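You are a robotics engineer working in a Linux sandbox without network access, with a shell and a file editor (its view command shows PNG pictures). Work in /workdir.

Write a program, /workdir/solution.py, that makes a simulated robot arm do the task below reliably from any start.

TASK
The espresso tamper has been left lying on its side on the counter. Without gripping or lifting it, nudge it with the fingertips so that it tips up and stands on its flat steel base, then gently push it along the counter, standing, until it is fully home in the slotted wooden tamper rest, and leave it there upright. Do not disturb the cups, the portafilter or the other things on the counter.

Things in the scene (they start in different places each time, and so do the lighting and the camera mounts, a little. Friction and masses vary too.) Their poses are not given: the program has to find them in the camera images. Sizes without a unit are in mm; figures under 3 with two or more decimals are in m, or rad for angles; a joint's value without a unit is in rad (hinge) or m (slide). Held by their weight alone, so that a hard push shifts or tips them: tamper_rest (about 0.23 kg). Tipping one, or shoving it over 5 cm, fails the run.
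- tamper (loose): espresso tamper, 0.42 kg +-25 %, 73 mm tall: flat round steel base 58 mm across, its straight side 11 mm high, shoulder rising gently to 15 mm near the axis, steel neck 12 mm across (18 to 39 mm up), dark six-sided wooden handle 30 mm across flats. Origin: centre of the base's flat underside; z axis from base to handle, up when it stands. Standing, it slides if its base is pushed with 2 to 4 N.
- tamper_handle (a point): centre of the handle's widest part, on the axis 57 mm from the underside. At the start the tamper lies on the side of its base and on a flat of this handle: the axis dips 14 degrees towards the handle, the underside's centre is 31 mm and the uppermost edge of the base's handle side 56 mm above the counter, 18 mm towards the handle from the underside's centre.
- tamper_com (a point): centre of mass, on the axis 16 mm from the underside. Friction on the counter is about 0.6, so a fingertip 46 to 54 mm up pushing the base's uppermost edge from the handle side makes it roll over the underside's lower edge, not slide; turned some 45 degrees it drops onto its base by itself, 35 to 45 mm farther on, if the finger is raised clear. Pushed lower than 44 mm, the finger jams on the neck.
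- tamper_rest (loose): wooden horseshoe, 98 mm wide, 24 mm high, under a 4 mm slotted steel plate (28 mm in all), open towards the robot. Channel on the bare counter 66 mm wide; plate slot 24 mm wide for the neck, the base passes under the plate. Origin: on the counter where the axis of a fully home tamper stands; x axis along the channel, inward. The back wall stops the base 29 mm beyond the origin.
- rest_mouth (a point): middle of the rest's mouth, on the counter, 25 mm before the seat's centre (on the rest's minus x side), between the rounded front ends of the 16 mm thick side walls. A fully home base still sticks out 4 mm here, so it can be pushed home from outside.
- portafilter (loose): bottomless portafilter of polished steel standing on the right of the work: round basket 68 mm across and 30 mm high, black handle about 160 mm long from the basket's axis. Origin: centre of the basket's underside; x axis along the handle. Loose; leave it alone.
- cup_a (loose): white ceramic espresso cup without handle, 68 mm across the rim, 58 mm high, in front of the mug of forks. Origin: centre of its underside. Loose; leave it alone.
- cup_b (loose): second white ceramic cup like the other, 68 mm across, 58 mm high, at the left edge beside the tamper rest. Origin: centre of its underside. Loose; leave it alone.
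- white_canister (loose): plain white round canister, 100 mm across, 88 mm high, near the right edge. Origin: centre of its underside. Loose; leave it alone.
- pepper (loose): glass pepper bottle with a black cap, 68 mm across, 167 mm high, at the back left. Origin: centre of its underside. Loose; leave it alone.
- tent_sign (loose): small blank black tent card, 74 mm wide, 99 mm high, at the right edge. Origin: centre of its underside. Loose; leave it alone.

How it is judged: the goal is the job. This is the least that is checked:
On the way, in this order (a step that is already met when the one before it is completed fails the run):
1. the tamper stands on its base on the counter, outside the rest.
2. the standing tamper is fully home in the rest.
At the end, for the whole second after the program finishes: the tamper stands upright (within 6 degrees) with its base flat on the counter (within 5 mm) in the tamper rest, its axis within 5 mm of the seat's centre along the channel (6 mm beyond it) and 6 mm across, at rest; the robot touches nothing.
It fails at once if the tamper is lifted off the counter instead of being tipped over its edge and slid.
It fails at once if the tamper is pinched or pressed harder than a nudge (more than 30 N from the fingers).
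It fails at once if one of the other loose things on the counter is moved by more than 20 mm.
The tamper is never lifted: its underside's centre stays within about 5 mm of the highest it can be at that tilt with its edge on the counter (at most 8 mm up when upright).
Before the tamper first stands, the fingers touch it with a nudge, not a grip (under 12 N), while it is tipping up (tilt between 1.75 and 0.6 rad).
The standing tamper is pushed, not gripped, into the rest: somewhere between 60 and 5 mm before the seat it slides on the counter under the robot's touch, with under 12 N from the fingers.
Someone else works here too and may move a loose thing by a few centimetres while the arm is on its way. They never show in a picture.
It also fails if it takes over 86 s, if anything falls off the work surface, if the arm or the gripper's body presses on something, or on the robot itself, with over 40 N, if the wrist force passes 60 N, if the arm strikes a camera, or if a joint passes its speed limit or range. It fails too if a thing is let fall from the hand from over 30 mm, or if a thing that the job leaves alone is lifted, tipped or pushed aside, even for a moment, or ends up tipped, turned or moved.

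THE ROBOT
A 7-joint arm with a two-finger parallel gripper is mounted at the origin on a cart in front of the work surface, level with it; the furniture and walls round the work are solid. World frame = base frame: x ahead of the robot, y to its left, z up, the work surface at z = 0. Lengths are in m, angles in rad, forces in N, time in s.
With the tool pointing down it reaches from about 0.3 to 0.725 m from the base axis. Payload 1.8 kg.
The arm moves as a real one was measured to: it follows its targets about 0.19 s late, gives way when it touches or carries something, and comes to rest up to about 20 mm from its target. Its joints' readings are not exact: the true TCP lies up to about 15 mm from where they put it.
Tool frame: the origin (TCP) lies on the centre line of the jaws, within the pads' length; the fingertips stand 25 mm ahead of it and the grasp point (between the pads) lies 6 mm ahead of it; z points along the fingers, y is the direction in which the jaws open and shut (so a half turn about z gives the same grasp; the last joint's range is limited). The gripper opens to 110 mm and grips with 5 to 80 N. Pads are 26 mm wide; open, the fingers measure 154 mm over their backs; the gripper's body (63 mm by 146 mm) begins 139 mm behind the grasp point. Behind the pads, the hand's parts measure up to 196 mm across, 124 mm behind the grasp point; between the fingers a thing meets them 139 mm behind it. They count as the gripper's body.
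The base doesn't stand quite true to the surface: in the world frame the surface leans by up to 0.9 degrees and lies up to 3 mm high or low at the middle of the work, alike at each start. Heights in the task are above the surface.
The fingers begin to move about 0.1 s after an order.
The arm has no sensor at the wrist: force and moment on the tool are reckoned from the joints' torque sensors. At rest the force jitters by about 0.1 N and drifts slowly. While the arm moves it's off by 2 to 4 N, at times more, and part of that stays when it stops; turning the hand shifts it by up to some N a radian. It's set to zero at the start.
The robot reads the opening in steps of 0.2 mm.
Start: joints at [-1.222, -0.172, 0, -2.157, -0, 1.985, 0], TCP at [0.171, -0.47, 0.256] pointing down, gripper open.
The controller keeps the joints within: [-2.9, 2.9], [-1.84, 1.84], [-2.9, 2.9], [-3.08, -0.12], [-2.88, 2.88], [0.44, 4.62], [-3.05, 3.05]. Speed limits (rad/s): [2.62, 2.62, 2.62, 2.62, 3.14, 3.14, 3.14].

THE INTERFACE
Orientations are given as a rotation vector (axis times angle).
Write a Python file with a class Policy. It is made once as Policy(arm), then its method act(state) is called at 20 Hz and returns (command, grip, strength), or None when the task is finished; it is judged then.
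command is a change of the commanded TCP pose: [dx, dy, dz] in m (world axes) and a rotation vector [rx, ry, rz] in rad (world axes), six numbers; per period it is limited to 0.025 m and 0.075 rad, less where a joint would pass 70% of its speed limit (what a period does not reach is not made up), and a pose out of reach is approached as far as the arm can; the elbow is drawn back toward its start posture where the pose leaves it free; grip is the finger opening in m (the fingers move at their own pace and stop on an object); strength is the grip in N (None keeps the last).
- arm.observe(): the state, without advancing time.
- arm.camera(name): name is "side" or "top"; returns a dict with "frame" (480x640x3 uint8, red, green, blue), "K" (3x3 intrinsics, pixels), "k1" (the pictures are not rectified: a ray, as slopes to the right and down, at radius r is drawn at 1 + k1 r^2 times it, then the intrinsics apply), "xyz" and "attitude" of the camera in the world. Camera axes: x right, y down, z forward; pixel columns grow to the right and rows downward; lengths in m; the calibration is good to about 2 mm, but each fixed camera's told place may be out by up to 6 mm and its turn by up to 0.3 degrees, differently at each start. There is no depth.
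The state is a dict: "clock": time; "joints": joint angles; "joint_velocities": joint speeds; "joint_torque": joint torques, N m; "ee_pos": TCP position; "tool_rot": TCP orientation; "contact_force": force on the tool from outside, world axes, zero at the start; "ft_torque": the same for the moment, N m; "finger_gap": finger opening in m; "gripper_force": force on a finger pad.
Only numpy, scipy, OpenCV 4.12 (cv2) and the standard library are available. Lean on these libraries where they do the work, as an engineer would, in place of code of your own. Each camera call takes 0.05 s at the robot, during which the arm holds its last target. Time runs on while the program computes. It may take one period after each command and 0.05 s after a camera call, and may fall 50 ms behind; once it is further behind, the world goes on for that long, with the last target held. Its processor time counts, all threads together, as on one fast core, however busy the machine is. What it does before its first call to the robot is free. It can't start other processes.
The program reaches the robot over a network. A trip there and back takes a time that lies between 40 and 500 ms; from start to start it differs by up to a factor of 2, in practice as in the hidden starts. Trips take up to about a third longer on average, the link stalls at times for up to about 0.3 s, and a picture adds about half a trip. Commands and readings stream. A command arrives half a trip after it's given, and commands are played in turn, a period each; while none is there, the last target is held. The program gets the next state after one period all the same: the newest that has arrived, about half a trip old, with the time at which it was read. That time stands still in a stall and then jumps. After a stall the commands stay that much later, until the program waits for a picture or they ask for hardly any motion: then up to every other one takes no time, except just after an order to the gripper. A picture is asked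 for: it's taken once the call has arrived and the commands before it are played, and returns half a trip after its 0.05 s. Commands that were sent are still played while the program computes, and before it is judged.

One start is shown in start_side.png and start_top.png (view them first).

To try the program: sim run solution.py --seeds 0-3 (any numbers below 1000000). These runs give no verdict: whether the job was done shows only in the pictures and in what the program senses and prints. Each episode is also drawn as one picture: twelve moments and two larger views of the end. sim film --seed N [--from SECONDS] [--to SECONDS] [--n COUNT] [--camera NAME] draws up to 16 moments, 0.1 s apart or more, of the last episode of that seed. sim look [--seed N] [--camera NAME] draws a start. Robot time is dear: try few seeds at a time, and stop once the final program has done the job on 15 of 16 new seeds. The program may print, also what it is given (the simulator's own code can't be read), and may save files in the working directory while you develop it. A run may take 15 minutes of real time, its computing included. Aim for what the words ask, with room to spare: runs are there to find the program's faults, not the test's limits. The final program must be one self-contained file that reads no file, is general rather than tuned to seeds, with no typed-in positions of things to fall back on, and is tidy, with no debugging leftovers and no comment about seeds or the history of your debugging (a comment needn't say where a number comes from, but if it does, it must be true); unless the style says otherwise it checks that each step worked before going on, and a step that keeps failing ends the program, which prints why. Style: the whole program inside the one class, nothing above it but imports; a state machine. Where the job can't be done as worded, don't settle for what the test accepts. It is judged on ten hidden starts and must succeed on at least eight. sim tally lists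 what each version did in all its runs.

View /workdir/start_side.png

View /workdir/start_top.png

```bash
cd /workdir; ls -la; sim --help; nproc; python3 -c "import numpy,scipy,cv2;print(numpy.__version__,scipy.__version__,cv2.__version__)"; python3 -c "import matplotlib"
```

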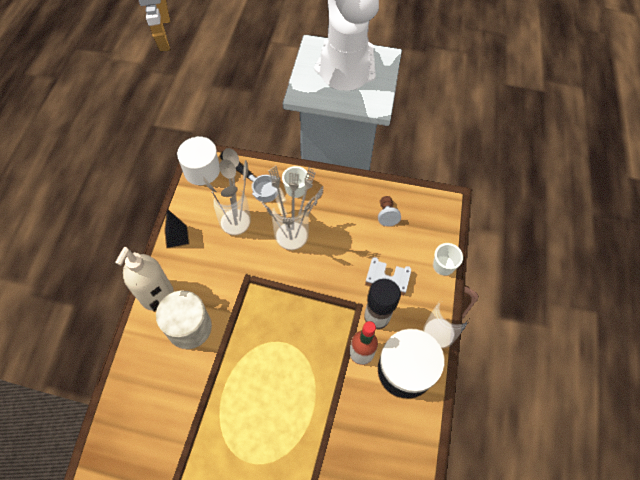

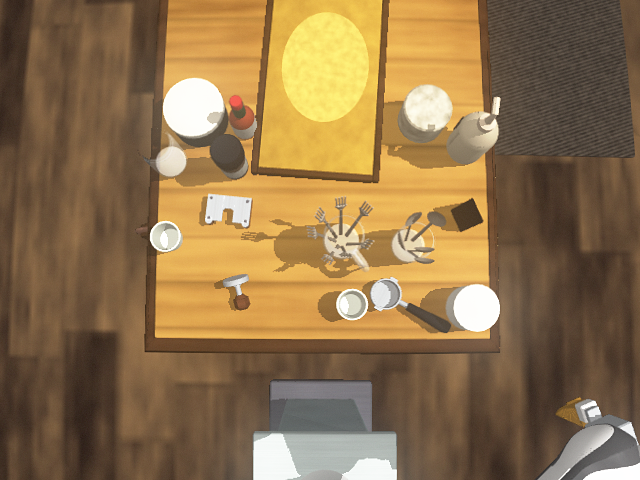

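```text
total 956
drwxr-xr-x  3 agent agent   4096 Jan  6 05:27 .
drwxr-xr-x 23 root  root    4096 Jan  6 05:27 ..
drwxr-xr-x  2 agent agent   4096 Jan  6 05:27 pics
-rw-r--r--  1 agent agent 517553 Jan  1  1970 start_side.png
-rw-r--r--  1 agent agent 443831 Jan  1  1970 start_top.png
usage: sim [-h] {run,look,film,tally} ...

positional arguments:
  {run,look,film,tally}

options:
  -h, --help            show this help message and exit
4
2.3.5 1.16.1 4.12.0
Traceback (most recent call last):
  File "<string>", line 1, in <module>
    import matplotlib
ModuleNotFoundError: No module named 'matplotlib'
```

```bash
cd /workdir; for c in run look film tally; do sim $c --help; done; ls pics; sim look --seed 1; sim look --seed 2 --camera top; ls pics
```

```text
usage: sim run [-h] [--seeds SEEDS] [--film] program

positional arguments:
  program

options:
  -h, --help     show this help message and exit
  --seeds SEEDS
  --film
usage: sim look [-h] [--seed SEED] [--camera CAMERA]

options:
  -h, --help       show this help message and exit
  --seed SEED
  --camera CAMERA
usage: sim film [-h] [--seed SEED] [--from START] [--to STOP] [--n N]
                [--camera CAMERA]

options:
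  -h, --help       show this help message and exit
  --seed SEED
  --from START
  --to STOP
  --n N
  --camera CAMERA
usage: sim tally [-h] [program]

positional arguments:
  program

options:
  -h, --help  show this help message and exit
picture: /workdir/pics/look_1.png
picture: /workdir/pics/look_2.png
look_1.png
look_2.png
```

View /workdir/pics/look_1.png

View /workdir/pics/look_2.png

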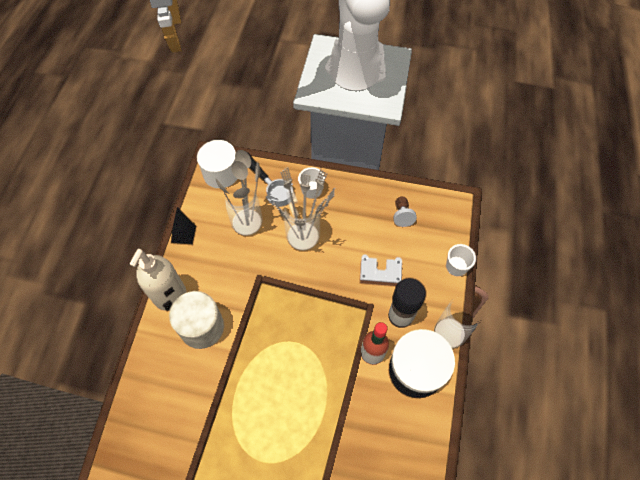

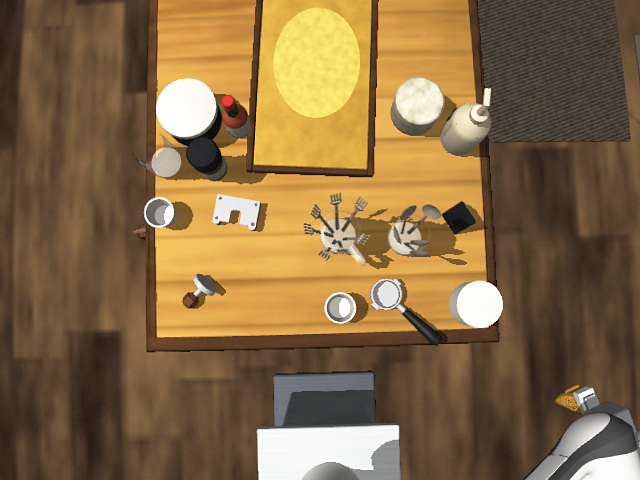

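```bash
cd /workdir; mkdir -p data dev; cat > dev/dump.py <<'E'
import numpy as np, pickle, os, time
class Policy:
    def __init__(s, arm):
        s.arm=arm
    def act(s, st):
        d={'st':st}
        for c in ('top','side'):
            d[c]=s.arm.camera(c); print(c,{k:np.round(v,4).tolist() for k,v in d[c].items() if k!='frame'}, s.arm.observe()['clock'])
        print(st)
        n=len([f for f in os.listdir('/workdir/data') if f.startswith('d_')])
        pickle.dump(d,open('/workdir/data/d_%d_%d.pkl'%(n,int(abs(d['top']['xyz'][0])*1e5)),'wb'))
        return None
E
time sim run dev/dump.py --seeds 0-7; ls data pics
```

```text
seed 0: ran (1.63 s)
  peaks (forces smoothed over 0.04 s; joint_speed as a share of its limit): {'wrist_N': 0.08, 'joint_speed': 0.0}
  printed:
    top {'K': [[612.0965, 0.0, 314.1877], [0.0, 612.0965, 239.7107], [0.0, 0.0, 1.0]], 'k1': -0.1435, 'xyz': [0.4544, 0.0243, 1.3588], 'attitude': [-2.1698, 2.1645, -0.1032]} 0.125
    side {'K': [[545.0948, 0.0, 315.9727], [0.0, 545.0948, 227.269], [0.0, 0.0, 1.0]], 'k1': -0.1468, 'xyz': [1.1633, 0.1153, 1.2137], 'attitude': [-1.7753, -2.1454, 0.5282]} 0.2667
    {'clock': 0.0, 'joints': array([-1.22200158e+00, -1.67538796e-01,  2.53519629e-06, -2.15904297e+00,
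           -1.29446987e-07,  1.98466732e+00,  2.48052655e-06]), 'joint_velocities': array([-0.00257682, -0.00126312, -0.00213178, -0.00023045,  0.00139892,
            0.00424631,  0.00052343]), 'joint_torque': array([ -0.26057923, -27.82989176,  -0.39206318,  25.86052421,
             0.74411402,   2.86765252,   0.0507777 ]), 'ee_pos': array([ 0.17042115, -0.46862007,  0.25291656]), 'tool_rot': array([-2.56997555,  1.80003532,  0.00878581]), 'contact_force': array([0., 0., 0.]), 'ft_torque': array([-0.0044577 , -0.00288341, -0.00670509]), 'gripper_force': 0.0, 'finger_gap': 0.110448}
seed 1: ran (1.62 s)
  peaks (forces smoothed over 0.04 s; joint_speed as a share of its limit): {'wrist_N': 0.08, 'joint_speed': 0.0}
  printed:
    top {'K': [[612.0965, 0.0, 314.1877], [0.0, 612.0965, 239.7107], [0.0, 0.0, 1.0]], 'k1': -0.1435, 'xyz': [0.4542, 0.0137, 1.3542], 'attitude': [-2.1608, 2.2031, -0.0815]} 0.1083
    side {'K': [[545.0948, 0.0, 315.9727], [0.0, 545.0948, 227.269], [0.0, 0.0, 1.0]], 'k1': -0.1468, 'xyz': [1.1808, 0.1201, 1.2371], 'attitude': [-1.7629, -2.1596, 0.531]} 0.2917
    {'clock': 0.0, 'joints': array([-1.22199999e+00, -1.67537345e-01,  3.27421309e-07, -2.15904454e+00,
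            3.17759584e-07,  1.98467151e+00, -6.48588152e-07]), 'joint_velocities': array([-0.00219076, -0.00028268,  0.00290507,  0.00205344,  0.00173031,
            0.00224238,  0.00127979]), 'joint_torque': array([ -0.25211102, -27.76688027,  -0.36177126,  25.93553235,
             0.80024387,   2.89185335,   0.04979111]), 'ee_pos': array([ 0.17042122, -0.46862068,  0.25291546]), 'tool_rot': array([-2.56997769,  1.80003231,  0.00878361]), 'contact_force': array([0., 0., 0.]), 'ft_torque': array([ 0.00661665, -0.01513859,  0.0044789 ]), 'gripper_force': 0.0, 'finger_gap': 0.110448}
seed 2: ran (1.72 s)
  peaks (forces smoothed over 0.04 s; joint_speed as a share of its limit): {'wrist_N': 0.08, 'joint_speed': 0.0}
  printed:
    top {'K': [[612.0965, 0.0, 314.1877], [0.0, 612.0965, 239.7107], [0.0, 0.0, 1.0]], 'k1': -0.1435, 'xyz': [0.4404, 0.0059, 1.383], 'attitude': [-2.1334, 2.1982, -0.0932]} 0.225
    side {'K': [[545.0948, 0.0, 315.9727], [0.0, 545.0948, 227.269], [0.0, 0.0, 1.0]], 'k1': -0.1468, 'xyz': [1.1859, 0.1151, 1.2321], 'attitude': [-1.8231, -2.1086, 0.5082]} 0.3917
    {'clock': 0.0, 'joints': array([-1.22199786e+00, -1.67537291e-01,  1.34560780e-06, -2.15904312e+00,
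           -1.40461630e-06,  1.98467278e+00,  4.06453915e-07]), 'joint_velocities': array([ 0.00170894,  0.00077067,  0.00163677, -0.00215512,  0.00140441,
            0.00089531,  0.00046371]), 'joint_torque': array([-2.61715980e-01, -2.78247177e+01, -4.55946921e-01,  2.58598369e+01,
            7.61376696e-01,  2.87192902e+00, -1.73791969e-02]), 'ee_pos': array([ 0.17042259, -0.46862124,  0.25291621]), 'tool_rot': array([-2.56998261,  1.80003044,  0.0087818 ]), 'contact_force': array([0., 0., 0.]), 'ft_torque': array([ 0.00166638,  0.00869361, -0.00473487]), 'gripper_force': 0.0, 'finger_gap': 0.110448}
seed 3: ran (1.65 s)
  peaks (forces smoothed over 0.04 s; joint_speed as a share of its limit): {'wrist_N': 0.08, 'joint_speed': 0.0}
  printed:
    top {'K': [[612.0965, 0.0, 314.1877], [0.0, 612.0965, 239.7107], [0.0, 0.0, 1.0]], 'k1': -0.1435, 'xyz': [0.4556, 0.0056, 1.378], 'attitude': [-2.1597, 2.1878, -0.0798]} 0.1333
    side {'K': [[545.0948, 0.0, 315.9727], [0.0, 545.0948, 227.269], [0.0, 0.0, 1.0]], 'k1': -0.1468, 'xyz': [1.1629, 0.1126, 1.2287], 'attitude': [-1.791, -2.1468, 0.4893]} 0.3083
    {'clock': 0.0, 'joints': array([-1.22199940e+00, -1.67537575e-01, -2.35584028e-07, -2.15904329e+00,
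            2.44844554e-06,  1.98467067e+00,  9.05650697e-07]), 'joint_velocities': array([ 0.00033088,  0.00129171, -0.00046635, -0.00154044,  0.00012536,
           -0.00136789,  0.00011943]), 'joint_torque': array([ -0.19774289, -27.79780959,  -0.42304931,  25.80229148,
             0.75973851,   2.90850247,   0.06294188]), 'ee_pos': array([ 0.17042185, -0.46862072,  0.25291609]), 'tool_rot': array([-2.56997449,  1.80003463,  0.00878094]), 'contact_force': array([0., 0., 0.]), 'ft_torque': array([-0.00440367, -0.00612189, -0.00936144]), 'gripper_force': 0.0, 'finger_gap': 0.110448}
seed 4: ran (1.74 s)
  peaks (forces smoothed over 0.04 s; joint_speed as a share of its limit): {'wrist_N': 0.08, 'joint_speed': 0.0}
  printed:
    top {'K': [[612.0965, 0.0, 314.1877], [0.0, 612.0965, 239.7107], [0.0, 0.0, 1.0]], 'k1': -0.1435, 'xyz': [0.4564, 0.0119, 1.3508], 'attitude': [-2.1326, 2.2041, -0.1113]} 0.1667
    side {'K': [[545.0948, 0.0, 315.9727], [0.0, 545.0948, 227.269], [0.0, 0.0, 1.0]], 'k1': -0.1468, 'xyz': [1.1698, 0.1214, 1.2376], 'attitude': [-1.7075, -2.2086, 0.512]} 0.3917
    {'clock': 0.0, 'joints': array([-1.22199962e+00, -1.67537278e-01,  8.98567091e-07, -2.15904203e+00,
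            6.47993752e-07,  1.98467056e+00, -2.52976796e-06]), 'joint_velocities': array([-0.00070009, -0.00134211, -0.00115737,  0.00039218,  0.00113789,
           -0.0002904 ,  0.00011258]), 'joint_torque': array([ -0.23910321, -27.87571317,  -0.44607576,  25.87139248,
             0.7310738 ,   2.95488237,  -0.03264372]), 'ee_pos': array([ 0.17042197, -0.46862117,  0.25291653]), 'tool_rot': array([-2.56998068,  1.80002926,  0.00878148]), 'contact_force': array([0., 0., 0.]), 'ft_torque': array([ 0.0173881 , -0.01248886,  0.01867283]), 'gripper_force': 0.0, 'finger_gap': 0.110448}
seed 5: ran (1.82 s)
  peaks (forces smoothed over 0.04 s; joint_speed as a share of its limit): {'wrist_N': 0.08, 'joint_speed': 0.0}
  printed:
    top {'K': [[612.0965, 0.0, 314.1877], [0.0, 612.0965, 239.7107], [0.0, 0.0, 1.0]], 'k1': -0.1435, 'xyz': [0.4307, 0.0119, 1.3807], 'attitude': [-2.1417, 2.1852, -0.113]} 0.1167
    side {'K': [[545.0948, 0.0, 315.9727], [0.0, 545.0948, 227.269], [0.0, 0.0, 1.0]], 'k1': -0.1468, 'xyz': [1.1918, 0.11, 1.2229], 'attitude': [-1.8351, -2.0764, 0.521]} 0.475
    {'clock': 0.0, 'joints': array([-1.22199928e+00, -1.67538957e-01,  4.86926634e-07, -2.15904571e+00,
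            9.48728979e-07,  1.98466858e+00, -3.00925394e-06]), 'joint_velocities': array([-0.00123168, -0.00250995,  0.00085746, -0.00027161,  0.00128905,
           -0.00309125, -0.00141807]), 'joint_torque': array([ -0.21282127, -27.89101759,  -0.38832472,  25.77328766,
             0.71970323,   2.85628021,   0.07649174]), 'ee_pos': array([ 0.17042134, -0.46861927,  0.25291546]), 'tool_rot': array([-2.56997882,  1.8000274 ,  0.00878629]), 'contact_force': array([0., 0., 0.]), 'ft_torque': array([-0.00146949,  0.00393337,  0.00630523]), 'gripper_force': 0.0, 'finger_gap': 0.110448}
seed 6: ran (1.72 s)
  peaks (forces smoothed over 0.04 s; joint_speed as a share of its limit): {'wrist_N': 0.08, 'joint_speed': 0.0}
  printed:
    top {'K': [[612.0965, 0.0, 314.1877], [0.0, 612.0965, 239.7107], [0.0, 0.0, 1.0]], 'k1': -0.1435, 'xyz': [0.4385, -0.0069, 1.3815], 'attitude': [-2.193, 2.1422, -0.0913]} 0.15
    side {'K': [[545.0948, 0.0, 315.9727], [0.0, 545.0948, 227.269], [0.0, 0.0, 1.0]], 'k1': -0.1468, 'xyz': [1.1661, 0.11, 1.2379], 'attitude': [-1.8277, -2.1111, 0.49]} 0.375
    {'clock': 0.0, 'joints': array([-1.22200172e+00, -1.67539217e-01,  4.29745954e-07, -2.15904397e+00,
           -1.93072958e-06,  1.98467250e+00, -2.70162407e-07]), 'joint_velocities': array([ 0.00023726, -0.00154878, -0.00078782,  0.00058746,  0.00066269,
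           -0.00045169,  0.0003626 ]), 'joint_torque': array([-1.85666403e-01, -2.77701455e+01, -3.89374061e-01,  2.58718279e+01,
            6.91860053e-01,  2.90422787e+00,  5.79771004e-03]), 'ee_pos': array([ 0.17042014, -0.46862182,  0.25291674]), 'tool_rot': array([-2.56997971,  1.80003582,  0.00878106]), 'contact_force': array([0., 0., 0.]), 'ft_torque': array([0.00764978, 0.00278384, 0.00354802]), 'gripper_force': 0.0, 'finger_gap': 0.110448}
seed 7: ran (1.63 s)
  peaks (forces smoothed over 0.04 s; joint_speed as a share of its limit): {'wrist_N': 0.08, 'joint_speed': 0.0}
  printed:
    top {'K': [[612.0965, 0.0, 314.1877], [0.0, 612.0965, 239.7107], [0.0, 0.0, 1.0]], 'k1': -0.1435, 'xyz': [0.4556, 0.0226, 1.351], 'attitude': [-2.1718, 2.2048, -0.1121]} 0.125
    side {'K': [[545.0948, 0.0, 315.9727], [0.0, 545.0948, 227.269], [0.0, 0.0, 1.0]], 'k1': -0.1468, 'xyz': [1.1652, 0.0963, 1.2079], 'attitude': [-1.7766, -2.1341, 0.5083]} 0.3
    {'clock': 0.0, 'joints': array([-1.22200114e+00, -1.67537224e-01,  9.24351275e-08, -2.15904632e+00,
            6.60755655e-07,  1.98466909e+00, -3.53376328e-07]), 'joint_velocities': array([ 1.82725800e-04,  6.19912398e-05,  2.22115411e-03, -1.74347406e-03,
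            1.09821335e-03,  1.27127907e-03, -8.76046669e-04]), 'joint_torque': array([ -0.13128589, -27.86841021,  -0.4941719 ,  25.93013838,
             0.72644084,   2.79990874,   0.05540891]), 'ee_pos': array([ 0.17042014, -0.46861947,  0.25291436]), 'tool_rot': array([-2.56997378,  1.80003304,  0.00878882]), 'contact_force': array([0., 0., 0.]), 'ft_torque': array([-0.00933789,  0.00625345,  0.01694098]), 'gripper_force': 0.0, 'finger_gap': 0.110448}
8 run
data:
d_0_45423.pkl
d_1_44035.pkl
d_2_45443.pkl
d_3_45563.pkl
d_4_43070.pkl
d_5_45643.pkl
d_6_45556.pkl
d_7_43848.pkl

pics:
look_1.png
look_2.png

real	0m9.424s
user	0m0.032s
sys	0m0.000s
```

```bash
cd /workdir; cat > dev/lib.py <<'E'
import numpy as np, cv2, pickle, glob
from scipy.spatial.transform import Rotation as R
def proj(c,P):
    P=np.asarray(P,float)
    q=(P-c['xyz'])@R.from_rotvec(c['attitude']).as_matrix()
    s=q[...,:2]/q[...,2:]
    s=s*(1+c['k1']*(s**2).sum(-1,keepdims=True))
    K=np.array(c['K']); return s*K[[0,1],[0,1]]+K[:2,2]
def ortho(c,x0,x1,y0,y1,z=0,res=0.001):
    X,Y=np.meshgrid(np.arange(x1,x0,-res),np.arange(y1,y0,-res),indexing='ij')
    uv=proj(c,np.stack([X,Y,X*0+z],-1)).astype('f4')
    return cv2.remap(c['frame'],uv[...,0],uv[...,1],cv2.INTER_CUBIC)
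def crop(c,P,h=40,s=6):
    u,v=proj(c,P).round().astype(int)
    f=cv2.copyMakeBorder(c['frame'],h,h,h,h,0)
    return cv2.resize(f[v:v+2*h,u:u+2*h],None,fx=s,fy=s,interpolation=cv2.INTER_CUBIC)
def save(n,rows):
    cv2.imwrite('/workdir/pics/'+n+'.png',np.vstack([np.hstack(r) for r in rows])[...,::-1])
E
cat > dev/v1.py <<'E'
from lib import *
D=[pickle.load(open(f,'rb')) for f in sorted(glob.glob('../data/d_*'))]
for k in (0,1):
  save('o%d'%k,[[ortho(d[c],.33,.73,.08,.43,0.028,.00075) for d in D[4*k:4*k+4]] for c in('top','side')])
E
cd dev; python3 v1.py
```

View /workdir/pics/o0.png

View /workdir/pics/o1.png

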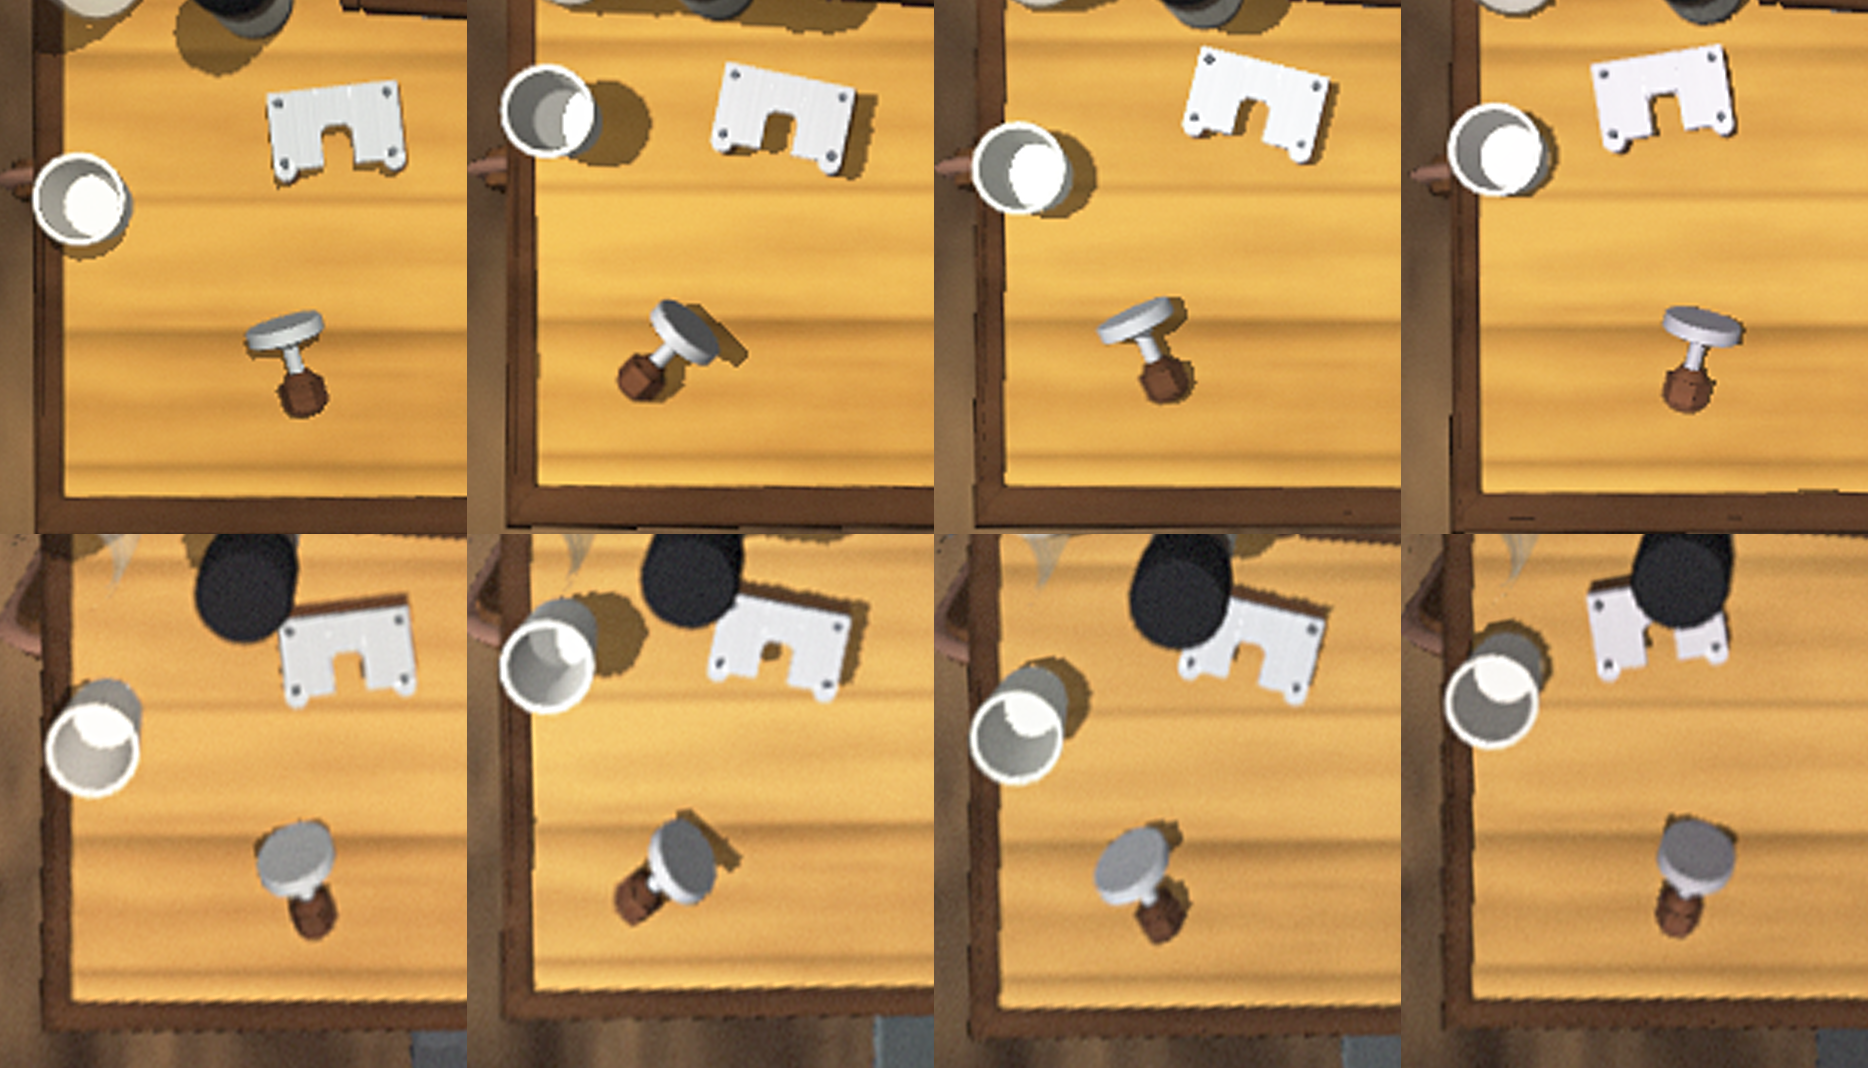

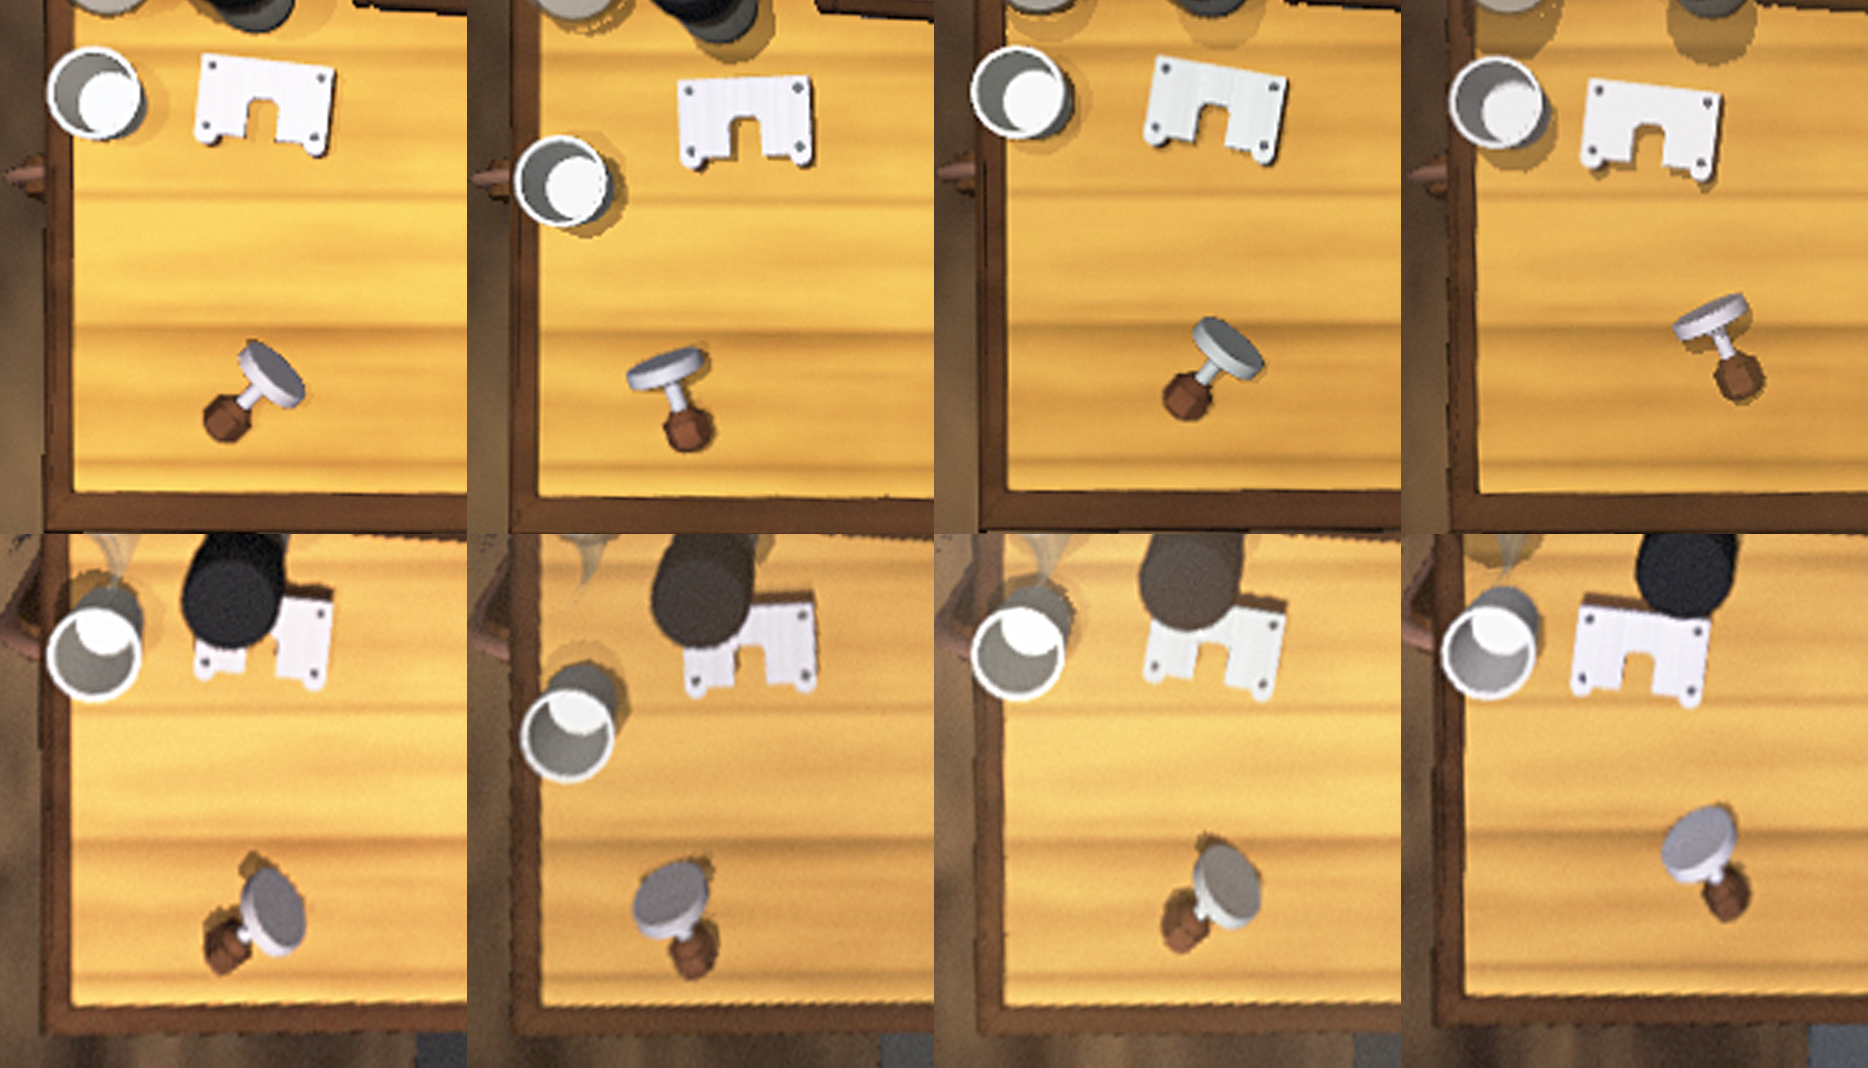

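```bash
cd /workdir; cat > dev/ex1.py <<'E'
import numpy as np, pickle, os, time
from scipy.spatial.transform import Rotation as R
class Policy:
    def __init__(s, arm):
        s.arm=arm; s.g=s.run(); s.log=[]; s.pics=[]; s.grip=0.11; s.p=None
    def act(s, st):
        s.st=st
        if s.p is None: s.p=st['ee_pos'].copy(); s.R=R.from_rotvec(st['tool_rot'])
        try: c=next(s.g)
        except StopIteration:
            pickle.dump((s.log,s.pics),open('/workdir/data/e1_%d.pkl'%int(s.pics[0]['top']['xyz'][0]*1e5),'wb')); return None
        s.p=s.p+c[:3]; s.R=R.from_rotvec(c[3:])*s.R
        s.log.append(dict(st,cmd=s.p.copy(),cr=s.R.as_rotvec()))
        return c,s.grip,10
    def rot(s,yaw,tilt=0): return R.from_euler('z',yaw)*R.from_euler('y',-tilt)*R.from_euler('x',np.pi)
    def go(s,p,r,T):
        d=np.r_[np.array(p)-s.p,(r*s.R.inv()).as_rotvec()]
        n=int(T*20); u=np.linspace(0,1,n+1); u=u*u*(3-2*u)
        for k in np.diff(u): yield d*k
    def wait(s,T):
        for i in range(int(T*20)): yield np.zeros(6)
    def snap(s,tag):
        d={c:s.arm.camera(c) for c in('top','side')}; d['st']=s.arm.observe(); d['tag']=tag; s.pics.append(d)
        print(tag,round(d['st']['clock'],2),s.p.round(4),(d['st']['ee_pos']-s.p).round(4),(R.from_rotvec(d['st']['tool_rot'])*s.R.inv()).as_rotvec().round(3),d['st']['contact_force'].round(1),d['st']['finger_gap'])
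    def run(s):
        s.snap('start')
        yield from s.go([.36,-.25,.36],s.rot(-.6),1.5)
        yield from s.go([.42,.2,.36],s.rot(0),2)
        yield from s.go([.51,.22,.14],s.rot(0),1.5)
        yield from s.wait(1); s.snap('open')
        s.grip=0; yield from s.wait(2); s.snap('closed')
        yield from s.go([.51,.22,.14],s.rot(1.57),2)
        yield from s.wait(1); s.snap('yaw90')
        yield from s.go([.51,.22,.14],s.rot(0,.5),2)
        yield from s.wait(1); s.snap('tilt')
        yield from s.go([.52,.22,.06],s.rot(0),2)
        yield from s.wait(1); s.snap('low')
        yield from s.wait(.5)
        f0=s.st['contact_force'][2]
        for i in range(120):
            yield np.array([0,0,-.0006,0,0,0])
            if s.st['contact_force'][2]-f0>8: break
        yield from s.wait(1); s.snap('touch')
        yield from s.go(s.p+[0,0,.02],s.rot(0),1)
        s.grip=.03
        yield from s.wait(1); s.snap('gap30')
        for ax in range(3):
          for sg in(1,-1):
            for i in range(30): yield np.eye(6)[ax]*sg*.0006
            yield from s.wait(.7)
E
sim run dev/ex1.py --seeds 0; ls pics data
```

```text
seed 0: ran (42.18 s)
  peaks (forces smoothed over 0.04 s; joint_speed as a share of its limit): {'wrist_N': 11.28, 'joint_speed': 0.63}
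  printed:
    start 0.27 [ 0.1704 -0.4686  0.2529] [ 0. -0. -0.] [-0. -0.  0.] [-0.  -0.2  0.1] 0.110448
    open 6.64 [0.51 0.22 0.14] [-0.0068 -0.0049 -0.003 ] [-0.001  0.015  0.009] [-4.6 -0.8 -0.8] 0.10998
    closed 8.98 [0.51 0.22 0.14] [-0.0055 -0.007  -0.0034] [-0.012  0.011  0.009] [-4.4 -0.2 -0.2] 0.000468
    yaw90 12.38 [0.51 0.22 0.14] [-0.0042 -0.0081 -0.0029] [-0.014  0.009 -0.009] [-4.  -5.4 -1.3] 0.000468
    tilt 15.74 [0.51 0.22 0.14] [ 0.0005 -0.0035 -0.0072] [-0.013  0.019  0.002] [-3.6 -1.4 -2.7] 0.000468
    low 19.18 [0.52 0.22 0.06] [-0.0018 -0.006  -0.0016] [-0.009 -0.015 -0.008] [-4.1 -2.4  0.1] 0.000468
    touch 25.21 [0.52   0.22   0.0096] [-0.0067 -0.0079  0.0173] [-0.018  0.007 -0.008] [-7.2 -3.  11.3] 0.000468
    gap30 27.57 [0.52   0.22   0.0296] [-0.0049 -0.0072 -0.0011] [-0.016  0.004 -0.007] [-4.9 -2.3 -1.1] 0.029952
seed 0 drawn, picture: /workdir/pics/film_9_0.png
1 run
data:
d_0_45423.pkl
d_1_44035.pkl
d_2_45443.pkl
d_3_45563.pkl
d_4_43070.pkl
d_5_45643.pkl
d_6_45556.pkl
d_7_43848.pkl
e1_45443.pkl

pics:
film_9_0.png
look_1.png
look_2.png
o0.png
o1.png
```

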